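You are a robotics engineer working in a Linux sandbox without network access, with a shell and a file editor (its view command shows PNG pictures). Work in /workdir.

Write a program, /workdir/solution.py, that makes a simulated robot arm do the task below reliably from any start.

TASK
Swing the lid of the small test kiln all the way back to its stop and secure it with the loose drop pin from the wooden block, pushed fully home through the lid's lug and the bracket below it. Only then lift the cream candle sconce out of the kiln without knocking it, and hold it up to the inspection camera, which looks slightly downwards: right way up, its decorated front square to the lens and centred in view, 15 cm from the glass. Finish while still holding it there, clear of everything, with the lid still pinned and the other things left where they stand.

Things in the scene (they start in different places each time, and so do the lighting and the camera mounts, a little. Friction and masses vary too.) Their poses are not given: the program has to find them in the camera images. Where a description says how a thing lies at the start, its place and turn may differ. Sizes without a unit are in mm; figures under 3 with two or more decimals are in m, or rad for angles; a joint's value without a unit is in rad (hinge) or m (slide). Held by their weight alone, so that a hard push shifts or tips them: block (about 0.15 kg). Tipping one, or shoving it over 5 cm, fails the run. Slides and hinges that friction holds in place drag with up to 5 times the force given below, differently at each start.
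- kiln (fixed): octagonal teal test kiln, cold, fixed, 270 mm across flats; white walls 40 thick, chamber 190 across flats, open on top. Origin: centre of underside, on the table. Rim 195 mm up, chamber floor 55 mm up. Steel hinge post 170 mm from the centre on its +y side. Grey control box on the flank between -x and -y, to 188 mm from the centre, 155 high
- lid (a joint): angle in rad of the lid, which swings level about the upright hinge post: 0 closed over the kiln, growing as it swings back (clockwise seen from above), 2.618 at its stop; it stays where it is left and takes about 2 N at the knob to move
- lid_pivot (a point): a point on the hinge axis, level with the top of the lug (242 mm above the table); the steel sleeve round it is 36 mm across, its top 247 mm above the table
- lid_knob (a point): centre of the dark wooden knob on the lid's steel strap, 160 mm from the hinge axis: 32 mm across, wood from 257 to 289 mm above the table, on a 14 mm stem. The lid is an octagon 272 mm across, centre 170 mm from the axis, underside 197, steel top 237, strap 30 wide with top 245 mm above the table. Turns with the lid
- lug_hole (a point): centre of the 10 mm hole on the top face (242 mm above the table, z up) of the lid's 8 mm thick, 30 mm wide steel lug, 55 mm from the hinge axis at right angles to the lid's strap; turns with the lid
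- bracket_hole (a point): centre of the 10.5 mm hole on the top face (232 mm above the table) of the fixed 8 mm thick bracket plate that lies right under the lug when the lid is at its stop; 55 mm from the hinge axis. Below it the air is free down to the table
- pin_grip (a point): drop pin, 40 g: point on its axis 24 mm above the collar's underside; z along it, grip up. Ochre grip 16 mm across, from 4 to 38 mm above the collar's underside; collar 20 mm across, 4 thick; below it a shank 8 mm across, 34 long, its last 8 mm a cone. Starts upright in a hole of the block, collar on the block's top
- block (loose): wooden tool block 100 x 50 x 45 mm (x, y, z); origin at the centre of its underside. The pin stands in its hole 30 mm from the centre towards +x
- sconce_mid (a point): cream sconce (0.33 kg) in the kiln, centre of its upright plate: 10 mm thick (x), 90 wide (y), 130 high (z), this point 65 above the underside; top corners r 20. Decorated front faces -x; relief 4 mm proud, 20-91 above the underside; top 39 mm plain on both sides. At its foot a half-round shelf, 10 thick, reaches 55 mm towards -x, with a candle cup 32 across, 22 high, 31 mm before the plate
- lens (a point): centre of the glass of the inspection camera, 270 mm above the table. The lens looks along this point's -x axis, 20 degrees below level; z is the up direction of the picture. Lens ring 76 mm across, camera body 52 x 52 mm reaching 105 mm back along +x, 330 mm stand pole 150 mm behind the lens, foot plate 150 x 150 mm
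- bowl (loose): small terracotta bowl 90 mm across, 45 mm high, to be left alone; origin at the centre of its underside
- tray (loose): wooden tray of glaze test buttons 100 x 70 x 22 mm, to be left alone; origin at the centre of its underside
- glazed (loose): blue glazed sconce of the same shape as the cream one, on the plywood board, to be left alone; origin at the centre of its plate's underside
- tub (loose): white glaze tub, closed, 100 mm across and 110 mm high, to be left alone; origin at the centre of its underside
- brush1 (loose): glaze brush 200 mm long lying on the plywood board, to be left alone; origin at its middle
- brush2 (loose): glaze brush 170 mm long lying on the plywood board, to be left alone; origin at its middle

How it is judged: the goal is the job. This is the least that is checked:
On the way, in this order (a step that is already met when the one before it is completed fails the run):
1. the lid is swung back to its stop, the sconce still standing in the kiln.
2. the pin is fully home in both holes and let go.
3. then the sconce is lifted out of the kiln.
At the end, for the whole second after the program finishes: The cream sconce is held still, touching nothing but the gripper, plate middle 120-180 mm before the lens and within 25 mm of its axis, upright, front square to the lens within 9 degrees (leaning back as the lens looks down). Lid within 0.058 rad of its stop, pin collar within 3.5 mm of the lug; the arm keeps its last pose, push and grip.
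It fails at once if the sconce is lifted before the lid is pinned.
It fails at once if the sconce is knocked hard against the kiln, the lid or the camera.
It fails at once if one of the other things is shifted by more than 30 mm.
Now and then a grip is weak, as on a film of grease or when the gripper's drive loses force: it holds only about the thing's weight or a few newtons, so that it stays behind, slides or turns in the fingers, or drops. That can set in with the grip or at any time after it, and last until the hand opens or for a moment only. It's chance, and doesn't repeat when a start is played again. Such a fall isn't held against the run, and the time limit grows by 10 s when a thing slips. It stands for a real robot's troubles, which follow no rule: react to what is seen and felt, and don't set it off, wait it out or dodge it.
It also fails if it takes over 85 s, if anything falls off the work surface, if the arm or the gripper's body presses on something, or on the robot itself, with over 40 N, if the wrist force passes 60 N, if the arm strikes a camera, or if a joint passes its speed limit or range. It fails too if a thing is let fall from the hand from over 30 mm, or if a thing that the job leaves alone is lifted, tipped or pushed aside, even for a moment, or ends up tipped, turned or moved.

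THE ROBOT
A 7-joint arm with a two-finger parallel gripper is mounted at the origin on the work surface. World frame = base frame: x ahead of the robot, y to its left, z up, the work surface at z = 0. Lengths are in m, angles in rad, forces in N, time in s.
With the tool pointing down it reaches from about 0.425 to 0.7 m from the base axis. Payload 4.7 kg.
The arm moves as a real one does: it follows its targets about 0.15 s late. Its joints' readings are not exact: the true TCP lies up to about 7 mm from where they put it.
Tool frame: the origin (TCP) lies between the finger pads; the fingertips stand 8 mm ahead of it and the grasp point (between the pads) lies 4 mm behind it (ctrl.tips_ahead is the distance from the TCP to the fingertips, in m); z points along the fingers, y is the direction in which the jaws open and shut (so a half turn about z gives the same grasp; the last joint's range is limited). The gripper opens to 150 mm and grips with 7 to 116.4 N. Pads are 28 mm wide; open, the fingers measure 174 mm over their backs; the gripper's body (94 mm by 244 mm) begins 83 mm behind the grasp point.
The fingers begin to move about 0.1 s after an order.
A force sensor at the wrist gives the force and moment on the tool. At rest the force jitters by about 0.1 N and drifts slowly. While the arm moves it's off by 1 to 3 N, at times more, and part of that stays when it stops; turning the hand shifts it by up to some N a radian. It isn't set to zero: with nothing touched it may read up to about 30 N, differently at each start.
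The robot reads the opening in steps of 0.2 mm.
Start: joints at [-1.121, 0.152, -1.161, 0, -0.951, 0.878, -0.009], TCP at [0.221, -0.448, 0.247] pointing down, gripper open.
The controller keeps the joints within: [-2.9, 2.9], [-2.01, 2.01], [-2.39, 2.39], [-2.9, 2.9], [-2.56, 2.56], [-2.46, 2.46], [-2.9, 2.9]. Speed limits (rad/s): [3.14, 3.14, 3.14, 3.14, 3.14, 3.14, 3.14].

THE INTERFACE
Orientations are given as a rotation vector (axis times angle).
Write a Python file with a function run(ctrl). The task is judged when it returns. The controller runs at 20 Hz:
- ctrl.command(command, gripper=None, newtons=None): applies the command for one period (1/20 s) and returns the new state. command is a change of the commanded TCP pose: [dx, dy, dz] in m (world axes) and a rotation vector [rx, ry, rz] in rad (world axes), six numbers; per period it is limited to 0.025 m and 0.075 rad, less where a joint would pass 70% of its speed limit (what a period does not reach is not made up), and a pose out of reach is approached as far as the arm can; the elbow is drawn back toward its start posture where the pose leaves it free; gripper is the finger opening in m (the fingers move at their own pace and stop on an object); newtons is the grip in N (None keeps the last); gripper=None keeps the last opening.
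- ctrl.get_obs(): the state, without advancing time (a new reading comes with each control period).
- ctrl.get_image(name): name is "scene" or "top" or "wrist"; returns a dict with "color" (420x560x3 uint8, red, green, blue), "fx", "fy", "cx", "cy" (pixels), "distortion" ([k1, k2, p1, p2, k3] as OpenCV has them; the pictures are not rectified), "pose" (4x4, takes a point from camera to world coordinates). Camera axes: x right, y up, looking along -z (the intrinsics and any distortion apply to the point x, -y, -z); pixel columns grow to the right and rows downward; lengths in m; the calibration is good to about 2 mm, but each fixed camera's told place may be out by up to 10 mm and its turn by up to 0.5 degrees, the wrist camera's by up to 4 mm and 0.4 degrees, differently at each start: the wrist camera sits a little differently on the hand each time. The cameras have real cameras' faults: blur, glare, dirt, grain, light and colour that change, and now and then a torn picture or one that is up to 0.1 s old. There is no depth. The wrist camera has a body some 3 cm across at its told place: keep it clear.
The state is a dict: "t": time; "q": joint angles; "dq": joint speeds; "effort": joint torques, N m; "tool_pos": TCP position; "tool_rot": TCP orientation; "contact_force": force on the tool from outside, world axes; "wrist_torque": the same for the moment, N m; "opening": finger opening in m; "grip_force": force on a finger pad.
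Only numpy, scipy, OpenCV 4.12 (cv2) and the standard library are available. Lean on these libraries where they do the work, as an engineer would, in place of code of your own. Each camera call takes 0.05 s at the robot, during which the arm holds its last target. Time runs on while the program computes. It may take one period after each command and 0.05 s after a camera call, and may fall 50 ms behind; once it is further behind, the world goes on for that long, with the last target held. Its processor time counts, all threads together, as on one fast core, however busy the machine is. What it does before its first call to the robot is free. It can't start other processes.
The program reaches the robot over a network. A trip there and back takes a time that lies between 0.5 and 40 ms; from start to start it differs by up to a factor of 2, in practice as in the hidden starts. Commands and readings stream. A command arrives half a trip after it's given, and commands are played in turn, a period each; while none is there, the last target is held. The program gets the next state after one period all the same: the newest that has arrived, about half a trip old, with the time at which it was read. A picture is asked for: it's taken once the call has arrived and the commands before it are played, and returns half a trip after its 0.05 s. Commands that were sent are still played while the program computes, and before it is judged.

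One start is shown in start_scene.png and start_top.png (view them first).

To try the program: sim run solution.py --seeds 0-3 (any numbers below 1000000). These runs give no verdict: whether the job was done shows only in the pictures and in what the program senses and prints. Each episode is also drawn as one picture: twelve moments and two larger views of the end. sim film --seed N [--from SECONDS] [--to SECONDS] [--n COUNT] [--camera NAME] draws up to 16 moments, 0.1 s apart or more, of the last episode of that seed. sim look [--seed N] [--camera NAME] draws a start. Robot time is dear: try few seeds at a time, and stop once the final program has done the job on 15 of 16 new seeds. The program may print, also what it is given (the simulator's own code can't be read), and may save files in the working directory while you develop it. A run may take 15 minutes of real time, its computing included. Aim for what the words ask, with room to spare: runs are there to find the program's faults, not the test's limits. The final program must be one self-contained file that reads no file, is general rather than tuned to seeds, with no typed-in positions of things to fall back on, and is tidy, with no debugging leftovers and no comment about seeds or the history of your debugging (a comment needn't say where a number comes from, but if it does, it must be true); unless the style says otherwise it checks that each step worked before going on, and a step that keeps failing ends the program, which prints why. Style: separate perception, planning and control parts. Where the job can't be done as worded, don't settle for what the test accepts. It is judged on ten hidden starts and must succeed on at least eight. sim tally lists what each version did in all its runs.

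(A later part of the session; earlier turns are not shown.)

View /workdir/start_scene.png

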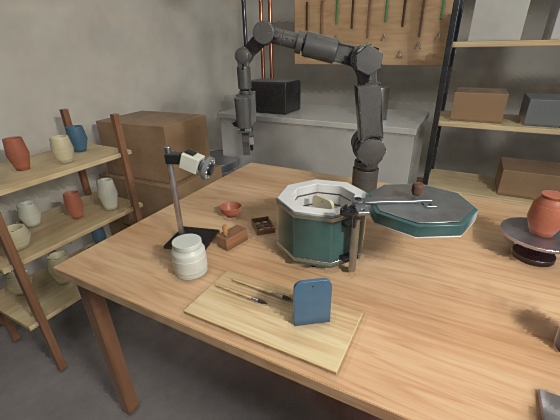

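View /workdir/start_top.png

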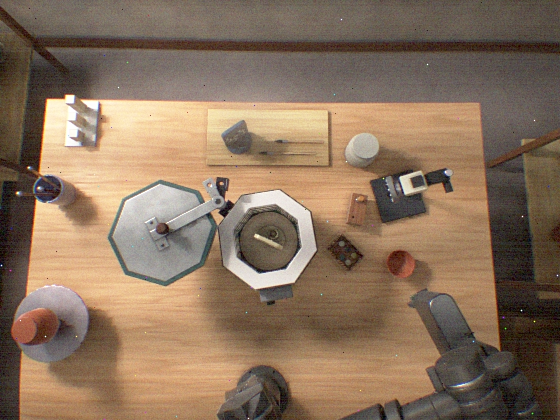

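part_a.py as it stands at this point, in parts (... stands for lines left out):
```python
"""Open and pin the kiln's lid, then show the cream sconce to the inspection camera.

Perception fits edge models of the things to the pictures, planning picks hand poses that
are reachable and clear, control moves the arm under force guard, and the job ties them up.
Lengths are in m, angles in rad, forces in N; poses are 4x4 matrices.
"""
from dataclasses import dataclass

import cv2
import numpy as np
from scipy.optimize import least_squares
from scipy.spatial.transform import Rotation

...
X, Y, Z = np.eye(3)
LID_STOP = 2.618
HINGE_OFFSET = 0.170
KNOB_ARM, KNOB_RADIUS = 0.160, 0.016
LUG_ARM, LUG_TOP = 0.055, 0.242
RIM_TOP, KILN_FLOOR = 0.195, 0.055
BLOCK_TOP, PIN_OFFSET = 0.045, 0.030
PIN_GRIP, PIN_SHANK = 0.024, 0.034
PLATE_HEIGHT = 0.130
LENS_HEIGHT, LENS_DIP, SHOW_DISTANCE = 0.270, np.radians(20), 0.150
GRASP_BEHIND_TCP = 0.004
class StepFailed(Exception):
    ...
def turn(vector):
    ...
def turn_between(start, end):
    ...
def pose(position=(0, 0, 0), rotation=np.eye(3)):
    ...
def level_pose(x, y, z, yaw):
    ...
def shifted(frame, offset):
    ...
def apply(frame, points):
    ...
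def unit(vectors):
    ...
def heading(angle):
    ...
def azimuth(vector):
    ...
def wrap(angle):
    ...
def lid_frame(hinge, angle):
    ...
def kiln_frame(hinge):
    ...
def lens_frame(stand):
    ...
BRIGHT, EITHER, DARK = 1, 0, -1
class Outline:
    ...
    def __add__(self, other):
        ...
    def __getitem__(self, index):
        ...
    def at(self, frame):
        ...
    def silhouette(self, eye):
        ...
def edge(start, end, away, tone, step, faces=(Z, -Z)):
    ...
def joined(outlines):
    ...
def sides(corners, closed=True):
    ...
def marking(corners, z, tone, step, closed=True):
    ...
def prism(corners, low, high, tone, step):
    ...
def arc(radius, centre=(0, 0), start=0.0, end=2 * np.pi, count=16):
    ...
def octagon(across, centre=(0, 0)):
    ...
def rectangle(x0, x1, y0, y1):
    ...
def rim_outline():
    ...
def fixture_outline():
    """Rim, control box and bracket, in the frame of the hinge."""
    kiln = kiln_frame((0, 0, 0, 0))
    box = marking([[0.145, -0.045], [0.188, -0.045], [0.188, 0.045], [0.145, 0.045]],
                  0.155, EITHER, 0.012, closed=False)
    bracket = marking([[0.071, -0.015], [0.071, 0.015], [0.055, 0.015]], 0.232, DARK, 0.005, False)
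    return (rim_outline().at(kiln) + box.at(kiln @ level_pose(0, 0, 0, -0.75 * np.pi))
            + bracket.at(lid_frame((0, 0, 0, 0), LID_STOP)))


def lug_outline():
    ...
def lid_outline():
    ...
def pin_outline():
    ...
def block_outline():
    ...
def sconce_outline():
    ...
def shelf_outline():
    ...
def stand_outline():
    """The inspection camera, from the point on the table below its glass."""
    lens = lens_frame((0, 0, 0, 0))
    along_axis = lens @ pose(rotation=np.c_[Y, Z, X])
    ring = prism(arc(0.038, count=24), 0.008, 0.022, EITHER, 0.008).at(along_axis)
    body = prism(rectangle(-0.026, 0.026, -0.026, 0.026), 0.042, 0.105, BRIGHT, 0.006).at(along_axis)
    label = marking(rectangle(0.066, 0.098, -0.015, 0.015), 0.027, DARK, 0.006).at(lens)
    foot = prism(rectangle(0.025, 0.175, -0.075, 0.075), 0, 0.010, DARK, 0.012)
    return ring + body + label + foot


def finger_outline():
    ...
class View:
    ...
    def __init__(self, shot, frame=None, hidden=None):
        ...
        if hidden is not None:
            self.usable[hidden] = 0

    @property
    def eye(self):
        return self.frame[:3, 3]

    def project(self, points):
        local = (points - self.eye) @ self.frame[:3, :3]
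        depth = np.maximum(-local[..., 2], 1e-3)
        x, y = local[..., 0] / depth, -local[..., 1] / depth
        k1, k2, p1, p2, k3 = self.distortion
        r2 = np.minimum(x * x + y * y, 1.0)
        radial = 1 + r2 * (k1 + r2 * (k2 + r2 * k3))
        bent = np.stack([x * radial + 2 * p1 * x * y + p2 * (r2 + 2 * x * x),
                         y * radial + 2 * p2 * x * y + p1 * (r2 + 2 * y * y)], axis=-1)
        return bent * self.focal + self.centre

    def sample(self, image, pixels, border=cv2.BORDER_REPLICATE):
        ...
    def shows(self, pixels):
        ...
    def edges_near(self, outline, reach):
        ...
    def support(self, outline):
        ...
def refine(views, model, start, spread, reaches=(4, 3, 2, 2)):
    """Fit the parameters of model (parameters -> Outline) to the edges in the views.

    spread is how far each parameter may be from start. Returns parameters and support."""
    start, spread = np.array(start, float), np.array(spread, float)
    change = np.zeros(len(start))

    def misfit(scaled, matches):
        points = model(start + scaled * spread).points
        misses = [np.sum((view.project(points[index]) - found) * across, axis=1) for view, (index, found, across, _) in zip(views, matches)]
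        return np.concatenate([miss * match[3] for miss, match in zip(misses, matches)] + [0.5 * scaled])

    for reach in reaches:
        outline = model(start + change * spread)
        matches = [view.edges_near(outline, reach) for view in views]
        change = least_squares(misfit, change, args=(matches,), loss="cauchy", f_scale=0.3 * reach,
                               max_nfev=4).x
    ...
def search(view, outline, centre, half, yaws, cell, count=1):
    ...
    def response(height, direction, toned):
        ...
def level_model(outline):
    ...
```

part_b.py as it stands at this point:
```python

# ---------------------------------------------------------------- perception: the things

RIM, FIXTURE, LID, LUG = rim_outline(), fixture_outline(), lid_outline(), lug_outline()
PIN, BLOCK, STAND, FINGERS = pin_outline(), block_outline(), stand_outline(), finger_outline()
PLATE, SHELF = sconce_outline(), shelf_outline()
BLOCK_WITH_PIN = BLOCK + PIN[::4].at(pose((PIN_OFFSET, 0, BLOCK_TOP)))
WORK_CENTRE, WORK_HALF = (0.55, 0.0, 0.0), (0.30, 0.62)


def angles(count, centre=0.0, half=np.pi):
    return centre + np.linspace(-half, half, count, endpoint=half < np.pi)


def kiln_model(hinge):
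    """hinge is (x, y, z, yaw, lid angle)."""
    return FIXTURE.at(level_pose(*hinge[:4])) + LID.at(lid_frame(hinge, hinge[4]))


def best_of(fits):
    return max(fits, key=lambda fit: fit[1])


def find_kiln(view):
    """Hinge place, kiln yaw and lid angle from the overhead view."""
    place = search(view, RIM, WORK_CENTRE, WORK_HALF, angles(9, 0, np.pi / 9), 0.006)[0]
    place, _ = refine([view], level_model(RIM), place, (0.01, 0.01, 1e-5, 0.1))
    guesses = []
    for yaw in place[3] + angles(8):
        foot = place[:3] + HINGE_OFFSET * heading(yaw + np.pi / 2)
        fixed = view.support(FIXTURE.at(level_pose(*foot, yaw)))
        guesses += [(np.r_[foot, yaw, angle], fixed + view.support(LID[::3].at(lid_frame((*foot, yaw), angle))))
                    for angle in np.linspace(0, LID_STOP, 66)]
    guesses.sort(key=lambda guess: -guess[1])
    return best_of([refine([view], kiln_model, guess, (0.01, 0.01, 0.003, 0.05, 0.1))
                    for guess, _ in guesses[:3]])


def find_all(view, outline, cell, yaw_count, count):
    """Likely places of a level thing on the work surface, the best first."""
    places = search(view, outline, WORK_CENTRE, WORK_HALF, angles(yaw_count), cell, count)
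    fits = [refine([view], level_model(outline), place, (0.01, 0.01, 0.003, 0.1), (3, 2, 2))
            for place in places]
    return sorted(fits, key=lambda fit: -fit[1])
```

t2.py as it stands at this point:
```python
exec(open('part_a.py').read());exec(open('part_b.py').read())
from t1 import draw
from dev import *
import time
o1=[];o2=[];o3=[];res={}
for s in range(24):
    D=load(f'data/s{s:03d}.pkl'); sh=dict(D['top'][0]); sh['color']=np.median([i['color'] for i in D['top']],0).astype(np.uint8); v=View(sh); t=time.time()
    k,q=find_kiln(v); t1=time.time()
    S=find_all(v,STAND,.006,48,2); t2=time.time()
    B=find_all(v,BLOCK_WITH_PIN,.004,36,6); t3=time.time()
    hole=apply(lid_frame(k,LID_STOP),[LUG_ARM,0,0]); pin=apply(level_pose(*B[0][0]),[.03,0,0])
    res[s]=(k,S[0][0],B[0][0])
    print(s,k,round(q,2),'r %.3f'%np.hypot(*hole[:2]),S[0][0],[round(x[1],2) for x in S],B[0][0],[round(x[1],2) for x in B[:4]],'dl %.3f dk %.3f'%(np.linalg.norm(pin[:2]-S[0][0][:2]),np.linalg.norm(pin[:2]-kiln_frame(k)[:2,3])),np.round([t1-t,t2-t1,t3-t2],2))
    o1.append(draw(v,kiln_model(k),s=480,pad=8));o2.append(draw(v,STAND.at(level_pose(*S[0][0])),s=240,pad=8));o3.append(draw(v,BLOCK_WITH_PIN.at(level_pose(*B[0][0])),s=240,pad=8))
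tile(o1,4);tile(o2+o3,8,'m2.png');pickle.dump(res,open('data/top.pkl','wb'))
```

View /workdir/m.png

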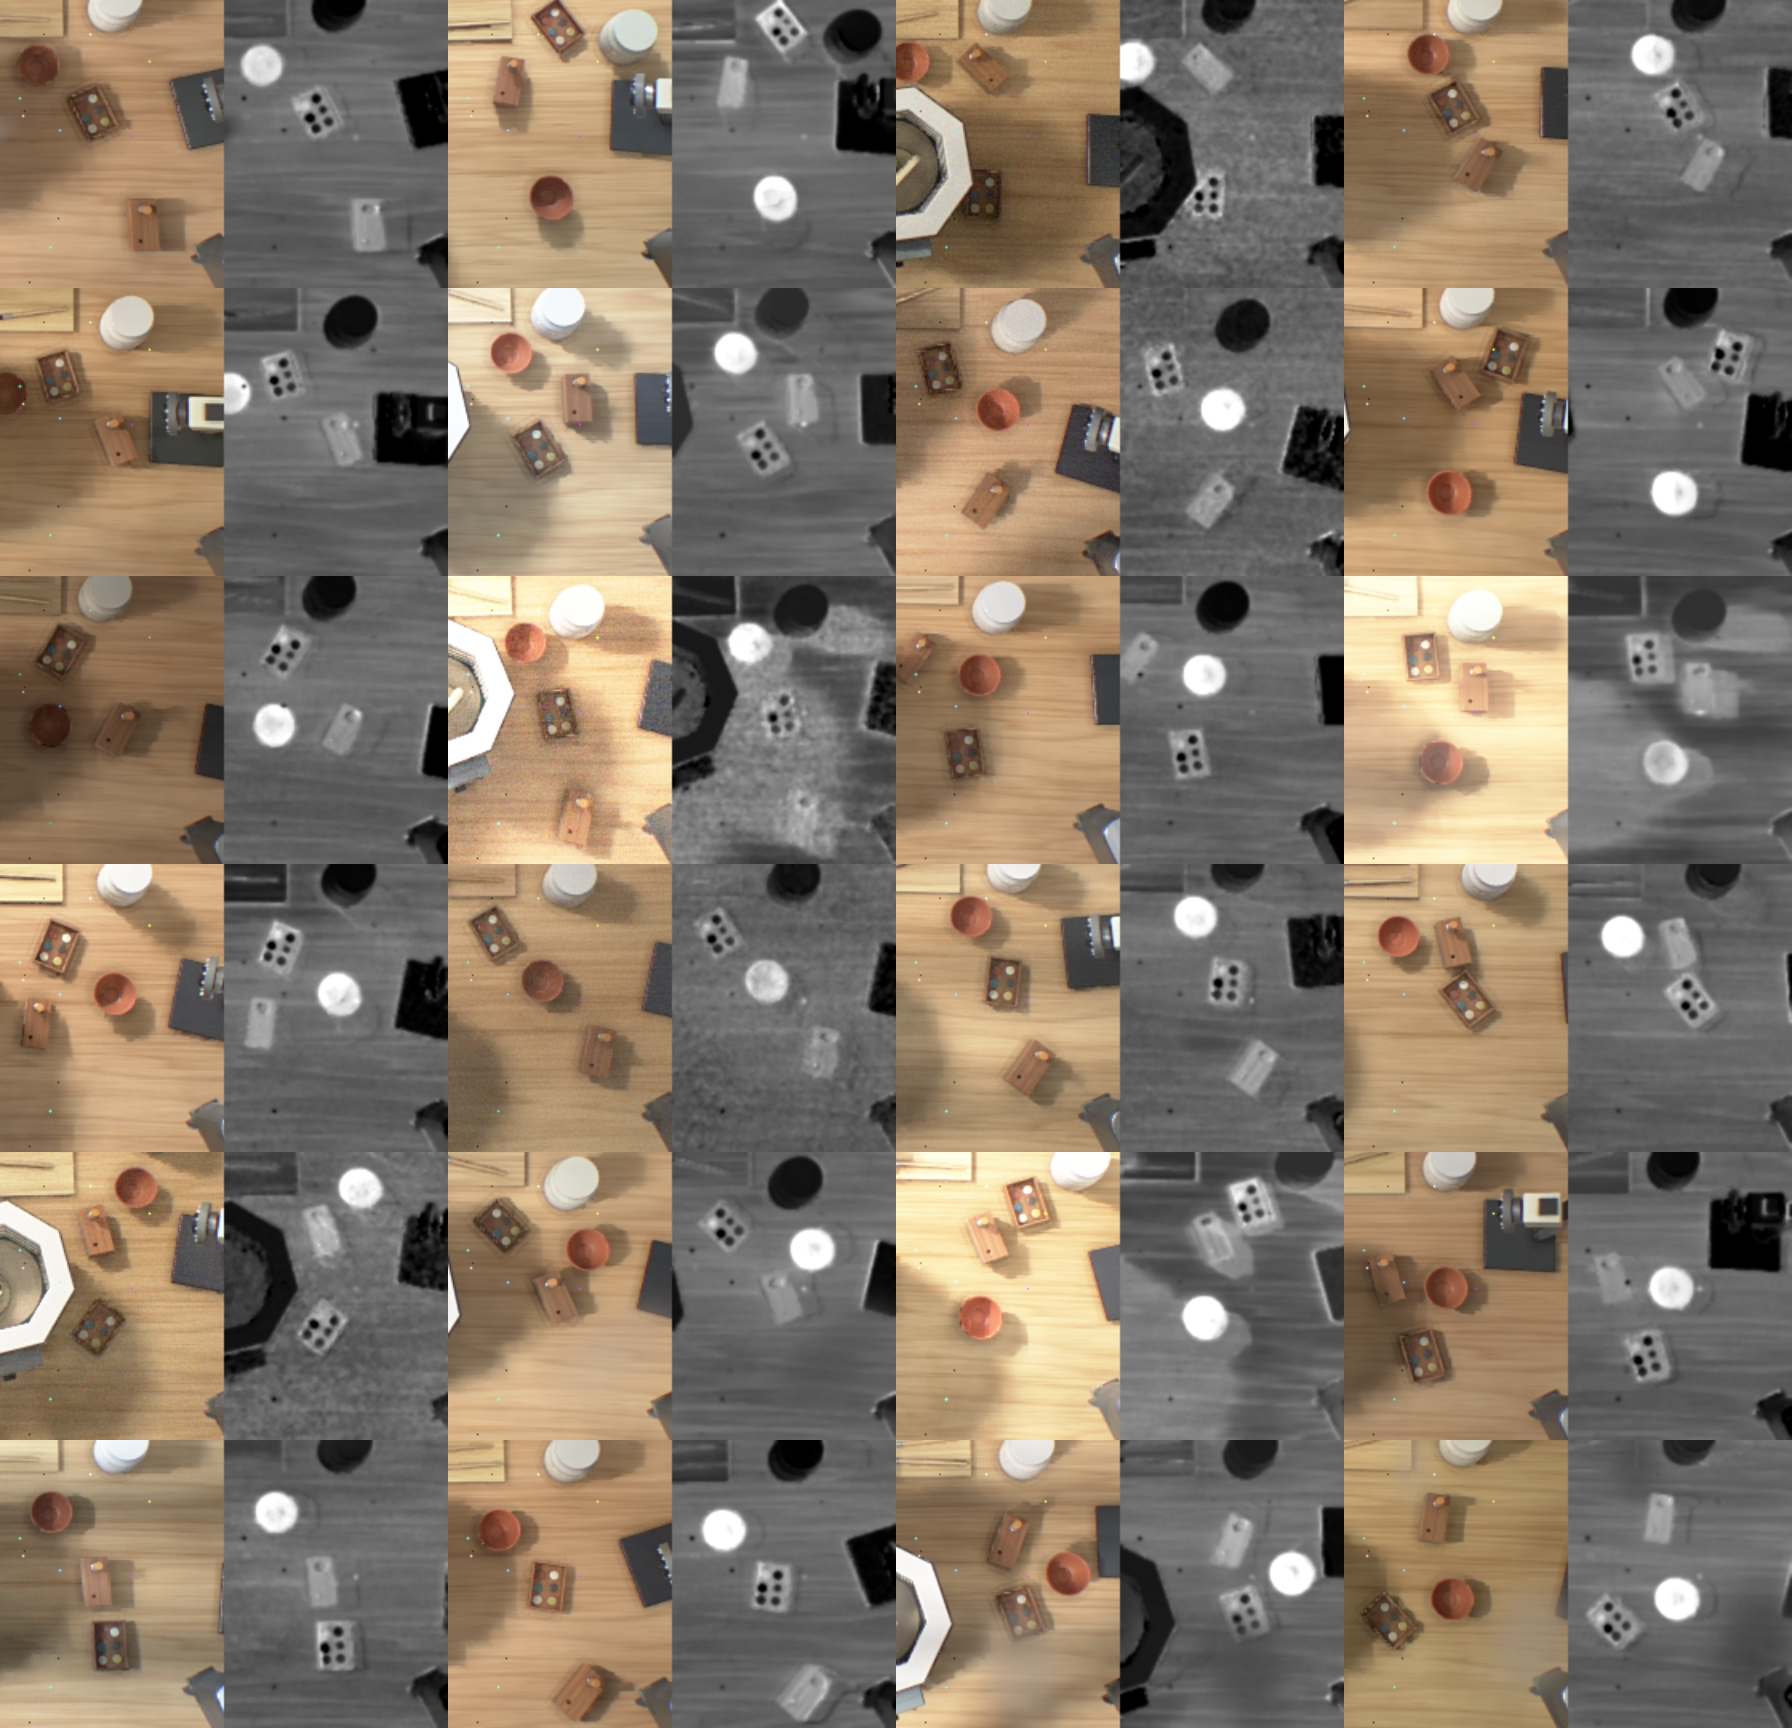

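```bash
cd /workdir; python3 - <<'E'
s=open('part_a.py').read()
s=s.replace('from dataclasses import dataclass','from copy import copy\nfrom dataclasses import dataclass')
s=s.replace('''    def misfit(scaled, matches):
        points = model(start + scaled * spread).points
        misses = [np.sum((view.project(points[index]) - found) * across, axis=1) for view, (index, found, across, _) in zip(views, matches)]
        return np.concatenate([miss * match[3] for miss, match in zip(misses, matches)] + [0.5 * scaled])
''','''    def misfit(scaled, matches, scale):
        points = model(start + scaled * spread).points
        terms = [scaled]
        for view, (index, found, across, clear) in zip(views, matches):
            miss = np.sum((view.project(points[index]) - found) * across, axis=1)
            terms.append(clear * np.sign(miss) * scale * np.sqrt(np.log1p((miss / scale) ** 2)))
        return np.concatenate(terms)
''')
s=s.replace('''args=(matches,), loss="cauchy", f_scale=0.3 * reach,
                               max_nfev=4).x''','''args=(matches, 0.3 * reach), max_nfev=4).x''')
s=s.replace('rectangle(0.025, 0.175,','rectangle(0.035, 0.185,').replace('[0.188, -0.045], [0.188, 0.045]','[0.178, -0.045], [0.178, 0.045]')
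s=s.replace('''    def project(self, points):''','''    def reddened(self):
        """The same view, grey for the wooden bench and dark for what is redder than it."""
        logs = np.log(cv2.GaussianBlur(cv2.medianBlur(self.colour, 3).astype(np.float32), (0, 0), 0.7) + 12)
        ratio = logs[..., 0] - logs[..., 1]
        wood = (self.usable > 0) & (logs[..., 0] - logs[..., 2] > 0.15)
        bench = np.median(ratio[wood]) if wood.any() else 0.0
        other = copy(self)
        other.grey, other.floor = (100 * np.exp(-3 * np.clip(ratio - bench, -0.03, 0.4))).astype(np.float32), 10.0
        return other

    def shade_at(self, points):
        return self.sample(self.grey, self.project(np.asarray(points))[None])[0]

    def project(self, points):''')
open('part_a.py','w').write(s)
s=open('part_b.py').read()
s=s[:s.index('def find_all')]+'''def find_stand(view):
    places = search(view, STAND, WORK_CENTRE, WORK_HALF, angles(48), 0.006, 2)
    return best_of([refine([view], level_model(STAND), place, (0.01, 0.01, 0.003, 0.1))
                    for place in places])


def block_likeness(view, red, place):
    """Edges, an evenly red top, a light pin and a dark spare hole all speak for the block."""
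    frame = level_pose(*place)
    top = apply(frame, [(x, y, BLOCK_TOP) for x in np.linspace(-0.04, 0.01, 8) for y in (-0.015, -0.008, 0, 0.015)])
    redness = -np.log(red.shade_at(top) / 100) / 3
    wood = np.median(view.shade_at(top)) + view.floor

    def stands_out(centre, height, radius):
        spots = apply(frame, np.c_[arc(radius, centre, count=6), np.full(6, height)])
        return (view.shade_at(spots) + view.floor) / wood - 1

    pin = stands_out((PIN_OFFSET, 0), BLOCK_TOP + 0.038, 0.003).mean()
    hole = -stands_out(SPARE_HOLE, BLOCK_TOP, 0.003).min()
    colour = min(np.median(redness) / 0.05, 1) - max(np.median(redness) - 0.2, 0) / 0.1 - redness.std() / 0.05
    return (view.support(BLOCK.at(frame)) + red.support(BLOCK.at(frame)) + 0.4 * colour
            + 2 * np.clip(pin, -0.15, 0.15) + 2 * np.clip(hole, -0.15, 0.15))


def find_blocks(view):
    """Likely places of the block in the overhead view, the best first."""
    red = view.reddened()
    found = []
    for place in search(red, BOX, WORK_CENTRE, WORK_HALF, angles(19, 0, np.pi / 2), 0.004, 10):
        place, _ = refine([view, red], level_model(BOX), place, (0.005, 0.005, 1e-5, 0.1), (2, 2))
        ends = [place, place + [0, 0, 0, np.pi]]
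        found.append(best_of([(end, block_likeness(view, red, end)) for end in ends]))
    return sorted(found, key=lambda fit: -fit[1])
'''
s=s.replace("BLOCK_WITH_PIN = BLOCK + PIN[::4].at(pose((PIN_OFFSET, 0, BLOCK_TOP)))","BOX = prism(rectangle(-0.05, 0.05, -0.025, 0.025), 0, BLOCK_TOP, DARK, 0.005)\nSPARE_HOLE=(-0.030,0.010)")
open('part_b.py','w').write(s)
s=open('t2.py').read()
s=s.replace("S=find_all(v,STAND,.006,48,2)","S=[find_stand(v)]").replace("find_all(v,BLOCK_WITH_PIN,.004,36,6)","find_blocks(v)").replace("BLOCK_WITH_PIN","(BLOCK+PIN.at(pose((.03,0,.045))))")
open('t2.py','w').write(s)
E
python3 t2.py
```

View /workdir/m2.png

```text
0 [ 0.6319  0.2313 -0.0023 -0.6628  2.0495] 0.76 r 0.722 [ 0.5508 -0.4239 -0.0005 -1.3647] [0.78] [ 0.3354 -0.3634  0.      0.0179] [np.float32(2.08), np.float32(1.04), np.float32(1.02), np.float32(0.98)] dl 0.195 dk 0.488 [0.28 0.13 0.14]
1 [ 0.4788  0.2821 -0.0064 -0.3939  2.054 ] 0.76 r 0.607 [ 0.5486 -0.3722 -0.0002 -1.6806] [0.65] [ 0.6139 -0.1902  0.     -0.1874] [np.float32(2.1), np.float32(1.23), np.float32(1.08), np.float32(0.85)] dl 0.200 dk 0.395 [0.29 0.13 0.14]
2 [ 0.5542  0.0604 -0.0026 -0.636   1.9097] 0.79 r 0.611 [ 0.4988 -0.4592 -0.0007 -1.6112] [0.75] [ 0.6643 -0.2695  0.      0.785 ] [np.float32(2.16), np.float32(1.33), np.float32(0.99), np.float32(0.88)] dl 0.282 dk 0.289 [0.28 0.12 0.14]
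3 [ 0.5638  0.2461 -0.0031 -0.5015  2.1499] 0.74 r 0.666 [ 0.572  -0.4437 -0.0008 -1.6089] [0.68] [ 0.4325 -0.3442 -0.     -0.5395] [np.float32(1.55), np.float32(0.94), np.float32(0.8), np.float32(0.8)] dl 0.141 dk 0.457 [0.29 0.13 0.14]
4 [ 0.6049  0.2584 -0.0093 -0.6488  2.2259] 0.76 r 0.706 [ 0.509  -0.3429 -0.0009 -1.6194] [0.69] [ 0.4791 -0.3071  0.      3.5022] [np.float32(1.33), np.float32(1.17), np.float32(1.17), np.float32(0.97)] dl 0.063 dk 0.444 [0.29 0.12 0.14]
5 [ 0.6063  0.1723 -0.0079 -0.5904  1.7757] 0.69 r 0.682 [ 0.5286 -0.4398 -0.0001 -1.6096] [0.65] [ 0.5474 -0.3498 -0.      0.0887] [np.float32(1.67), np.float32(1.34), np.float32(0.95), np.float32(0.88)] dl 0.105 dk 0.384 [0.29 0.14 0.15]
6 [ 0.5785  0.2283 -0.0055 -0.553   2.1171] 0.82 r 0.673 [ 0.4985 -0.4059 -0.0003 -1.8537] [0.73] [ 0.3578 -0.2753 -0.     -0.6768] [np.float32(1.77), np.float32(0.9), np.float32(0.7), np.float32(0.59)] dl 0.162 dk 0.393 [0.29 0.14 0.15]
7 [ 0.6072  0.2148 -0.0059 -0.5937  2.1838] 0.81 r 0.695 [ 0.5183 -0.3878 -0.0011 -1.7058] [0.7] [ 0.6045 -0.2937 -0.      0.6608] [np.float32(1.25), np.float32(1.13), np.float32(0.83), np.float32(0.7)] dl 0.157 dk 0.368 [0.29 0.13 0.15]
8 [ 0.53    0.2554 -0.0039 -0.4443  1.8088] 0.77 r 0.640 [ 0.4708 -0.4865  0.0004 -1.7586] [0.76] [ 0.6395  0.5742 -0.     -0.0611] [np.float32(1.47), np.float32(1.32), np.float32(1.25), np.float32(1.1)] dl 1.077 dk 0.516 [0.3  0.14 0.15]
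9 [ 0.6194  0.108  -0.0044 -0.4445  1.7765] 0.63 r 0.684 [ 0.5619 -0.4563 -0.0007 -1.8673] [0.72] [ 0.6935 -0.4239  0.     -0.4712] [np.float32(1.31), np.float32(0.89), np.float32(0.86), np.float32(0.86)] dl 0.159 dk 0.429 [0.3  0.14 0.15]
10 [ 0.5486  0.208  -0.0053 -0.6219  1.99  ] 0.78 r 0.636 [ 0.5406 -0.4738 -0.0011 -1.5341] [0.73] [ 0.5984 -0.1195 -0.     -0.6516] [np.float32(1.66), np.float32(1.36), np.float32(1.18), np.float32(0.98)] dl 0.346 dk 0.270 [0.3  0.13 0.15]
11 [ 0.5729  0.2405 -0.0014 -0.6486  0.0167] 0.39 r 0.670 [ 0.4389 -0.5469 -0.0002 -1.4879] [0.69] [ 0.5468 -0.3282  0.     -0.0485] [np.float32(1.36), np.float32(1.27), np.float32(1.27), np.float32(1.07)] dl 0.257 dk 0.448 [0.3  0.14 0.14]
12 [ 0.611   0.2194 -0.0048 -0.6171  2.2386] 0.8 r 0.699 [ 0.5347 -0.4126  0.0004 -1.8262] [0.66] [ 0.4595 -0.1531  0.     -0.1489] [np.float32(1.98), np.float32(1.31), np.float32(1.12), np.float32(0.75)] dl 0.259 dk 0.240 [0.29 0.13 0.15]
13 [ 0.5307  0.2571 -0.0009 -0.5897  2.2449] 0.82 r 0.638 [ 0.5626 -0.4581 -0.0001 -1.8157] [0.66] [ 0.3983 -0.3668  0.     -0.2737] [np.float32(1.86), np.float32(1.37), np.float32(1.23), np.float32(1.2)] dl 0.159 dk 0.491 [0.3  0.13 0.15]
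14 [ 0.5512  0.2818 -0.0029 -0.4184  1.9955] 0.8 r 0.671 [ 0.5915 -0.3995  0.0003 -1.4791] [0.71] [ 0.3564 -0.3515  0.     -0.6163] [np.float32(1.97), np.float32(1.14), np.float32(0.92), np.float32(0.87)] dl 0.213 dk 0.506 [0.29 0.13 0.14]
15 [ 0.5865  0.296  -0.0015 -0.6499  1.9952] 0.82 r 0.703 [ 0.5308 -0.4846  0.0004 -1.5575] [0.6] [ 0.6181 -0.2859  0.      0.3106] [np.float32(1.72), np.float32(1.1), np.float32(0.71), np.float32(0.68)] dl 0.238 dk 0.467 [0.3  0.14 0.15]
16 [ 0.6117  0.0875 -0.0033 -0.565   1.78  ] 0.79 r 0.672 [ 0.6013 -0.4044 -0.0002 -1.7946] [0.69] [ 0.6319 -0.2743  0.      0.2648] [np.float32(1.26), np.float32(1.26), np.float32(0.99), np.float32(0.93)] dl 0.150 dk 0.253 [0.3  0.15 0.16]
17 [ 0.5456  0.2191 -0.0055 -0.5598  2.156 ] 0.81 r 0.639 [ 0.5356 -0.4269 -0.0001 -1.8266] [0.74] [ 0.4748 -0.2765  0.      3.5008] [np.float32(1.38), np.float32(0.9), np.float32(0.7), np.float32(0.59)] dl 0.166 dk 0.362 [0.3  0.13 0.15]
18 [ 0.576   0.2235 -0.007  -0.6404  2.0143] 0.65 r 0.667 [ 0.4935 -0.4443  0.0001 -1.3311] [0.75] [ 0.5958 -0.2498  0.      0.4294] [np.float32(0.99), np.float32(0.97), np.float32(0.87), np.float32(0.76)] dl 0.244 dk 0.357 [0.3  0.13 0.13]
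19 [ 0.5784  0.2362 -0.0081 -0.6377  1.927 ] 0.82 r 0.673 [ 0.6412 -0.3418 -0.0005 -1.6071] [0.68] [ 0.5419 -0.1661  0.      0.1782] [np.float32(1.59), np.float32(1.09), np.float32(0.76), np.float32(0.7)] dl 0.194 dk 0.277 [0.29 0.13 0.14]
20 [ 0.5772  0.2522 -0.0011 -0.5112  2.1423] 0.81 r 0.681 [ 0.4536 -0.5363 -0.0004 -1.6853] [0.72] [ 0.4799 -0.3065  0.      0.1231] [np.float32(1.53), np.float32(1.05), np.float32(1.05), np.float32(0.99)] dl 0.240 dk 0.407 [0.3  0.12 0.13]
21 [ 0.6378  0.2263  0.0024 -0.6341  2.2842] 0.81 r 0.727 [ 0.5167 -0.4395  0.0002 -1.2666] [0.78] [ 0.4988 -0.3056 -0.      3.0679] [np.float32(0.74), np.float32(0.73), np.float32(0.66), np.float32(0.64)] dl 0.144 dk 0.399 [0.28 0.12 0.13]
22 [ 0.4965  0.1388 -0.0033 -0.4798  1.7825] 0.76 r 0.569 [ 0.5738 -0.4461 -0.0003 -1.5901] [0.72] [ 0.5716 -0.2963  0.     -0.4009] [np.float32(1.65), np.float32(1.08), np.float32(0.76), np.float32(0.7)] dl 0.140 dk 0.347 [0.27 0.13 0.14]
23 [ 0.5243  0.2656 -0.0027 -0.6346  2.1422] 0.76 r 0.634 [ 0.4929 -0.5154 -0.0003 -1.842 ] [0.71] [ 0.6111 -0.2777 -0.     -0.1396] [np.float32(1.87), np.float32(1.04), np.float32(0.79), np.float32(0.74)] dl 0.276 dk 0.464 [0.3  0.14 0.14]
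```

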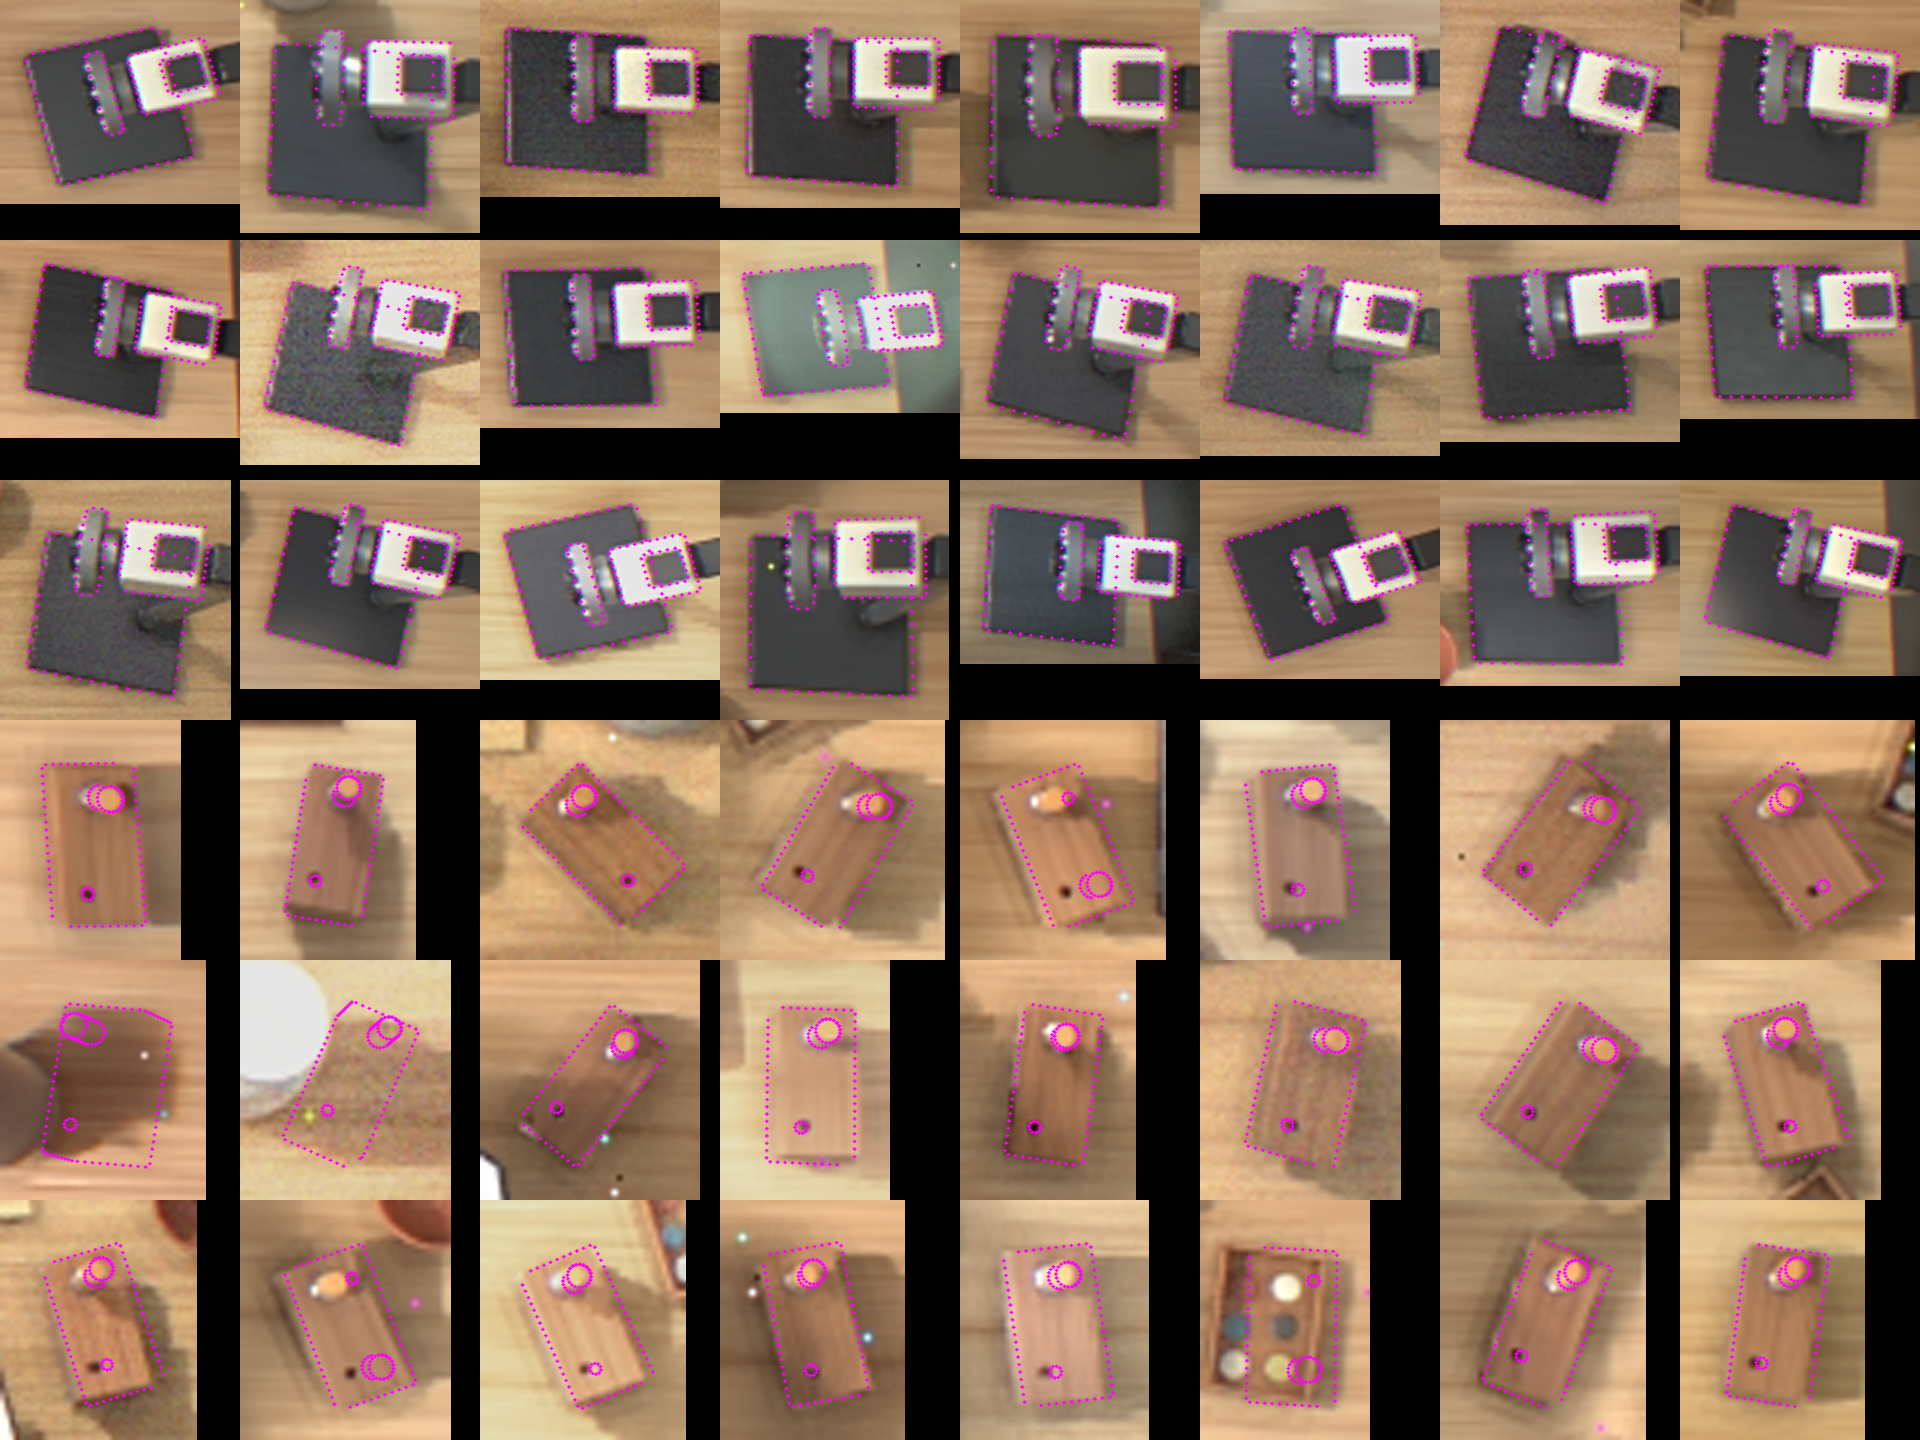

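```bash
cd /workdir; python3 - <<'E'
s=open('part_b.py').read()
s=s[:s.index('def block_likeness')]+'''def find_blocks(view, count=3):
    """Likely places of the block, the best first: an evenly reddish top with a light ochre spot
    (the pin) and a dark one (the spare hole)."""
    cell = 0.002
    gx, gy = (np.arange(c - h, c + h, cell) for c, h in zip(WORK_CENTRE, WORK_HALF))
    grid = np.stack(np.meshgrid(gx, gy, [0.0], indexing="ij"), axis=-1)[:, :, 0]
    logs = np.log(view.colour.astype(np.float32) + view.floor)
    top, pin_top = (view.sample(logs, view.project(grid + z * Z)) for z in (BLOCK_TOP, BLOCK_TOP + 0.038))

    def blur(image, size):
        return cv2.GaussianBlur(image, (0, 0), size / cell)

    def disc(radius):
        return cv2.getStructuringElement(cv2.MORPH_ELLIPSE, (2 * round(radius / cell) + 1,) * 2)

    shade, redness = blur(top[..., 1], 0.0015), blur(top[..., 0] - top[..., 1], 0.003)
    hole = np.clip(cv2.morphologyEx(shade, cv2.MORPH_BLACKHAT, np.ones((1, 9), np.uint8)), 0, 0.25)
    hole = np.minimum(hole, cv2.morphologyEx(shade, cv2.MORPH_BLACKHAT, np.ones((9, 1), np.uint8))) / 0.25
    ochre = pin_top[..., 0] + pin_top[..., 1] - 1.5 * pin_top[..., 2]
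    pin = np.clip((blur(ochre, 0.003) - blur(ochre, 0.012)) / 0.12, -1, 1)
    excess = redness - cv2.medianBlur(cv2.resize(np.uint8(np.clip(redness * 400, 0, 255)), None, fx=0.25, fy=0.25), 21).repeat(4, 0).repeat(4, 1)[:len(gx), :len(gy)] / np.float32(400)
    red = np.clip(np.minimum(excess, 0.25 - excess) / 0.05, -2, 1)
    rough = np.clip(cv2.morphologyEx(shade, cv2.MORPH_GRADIENT, disc(0.006)) / 0.3, 0, 2)
    wood, bench = blur(red - rough, 0.004), -blur(np.clip(red, 0, 1), 0.004)
    cues = [(pin, (PIN_OFFSET, 0), 1.0), (hole, SPARE_HOLE, 1.0)]
    cues += [(wood, spot, 0.2) for spot in [(-0.035, -0.012), (-0.01, -0.012), (-0.01, 0.012), (0.005, 0), (-0.02, -0.005)]]
    cues += [(bench, spot, 0.1) for spot in [(-0.07, 0), (0.07, 0), (-0.02, 0.045), (0.02, 0.045), (-0.02, -0.045), (0.02, -0.045)]]
    edge_cells, yaws = 40, angles(72)
    rows, columns = len(gx) - 2 * edge_cells, len(gy) - 2 * edge_cells
    scores = np.zeros((len(yaws), rows, columns), np.float32)
    for score, yaw in zip(scores, yaws):
        for image, spot, weight in cues:
            i, j, _ = np.round(apply(level_pose(0, 0, 0, yaw), (*spot, 0)) / cell).astype(int) + edge_cells
            score += weight * image[i:i + rows, j:j + columns]
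    best, places = scores.max(axis=0), []
    for _ in range(count):
        i, j = np.unravel_index(np.argmax(best), best.shape)
        places.append((np.r_[grid[i + edge_cells, j + edge_cells], yaws[np.argmax(scores[:, i, j])]],float(best[i,j])))
        best[max(i - 25, 0):i + 26, max(j - 25, 0):j + 26] = -np.inf
    return places
'''
open('part_b.py','w').write(s)
E
python3 t2.py | cut -c1-3,95-
```

View /workdir/m2.png

```text
Traceback (most recent call last):
  File "/workdir/t2.py", line 10, in <module>
    B=find_blocks(v); t3=time.time()
  File "<string>", line 66, in find_blocks
ValueError: operands could not be broadcast together with shapes (301,620) (300,620)
```

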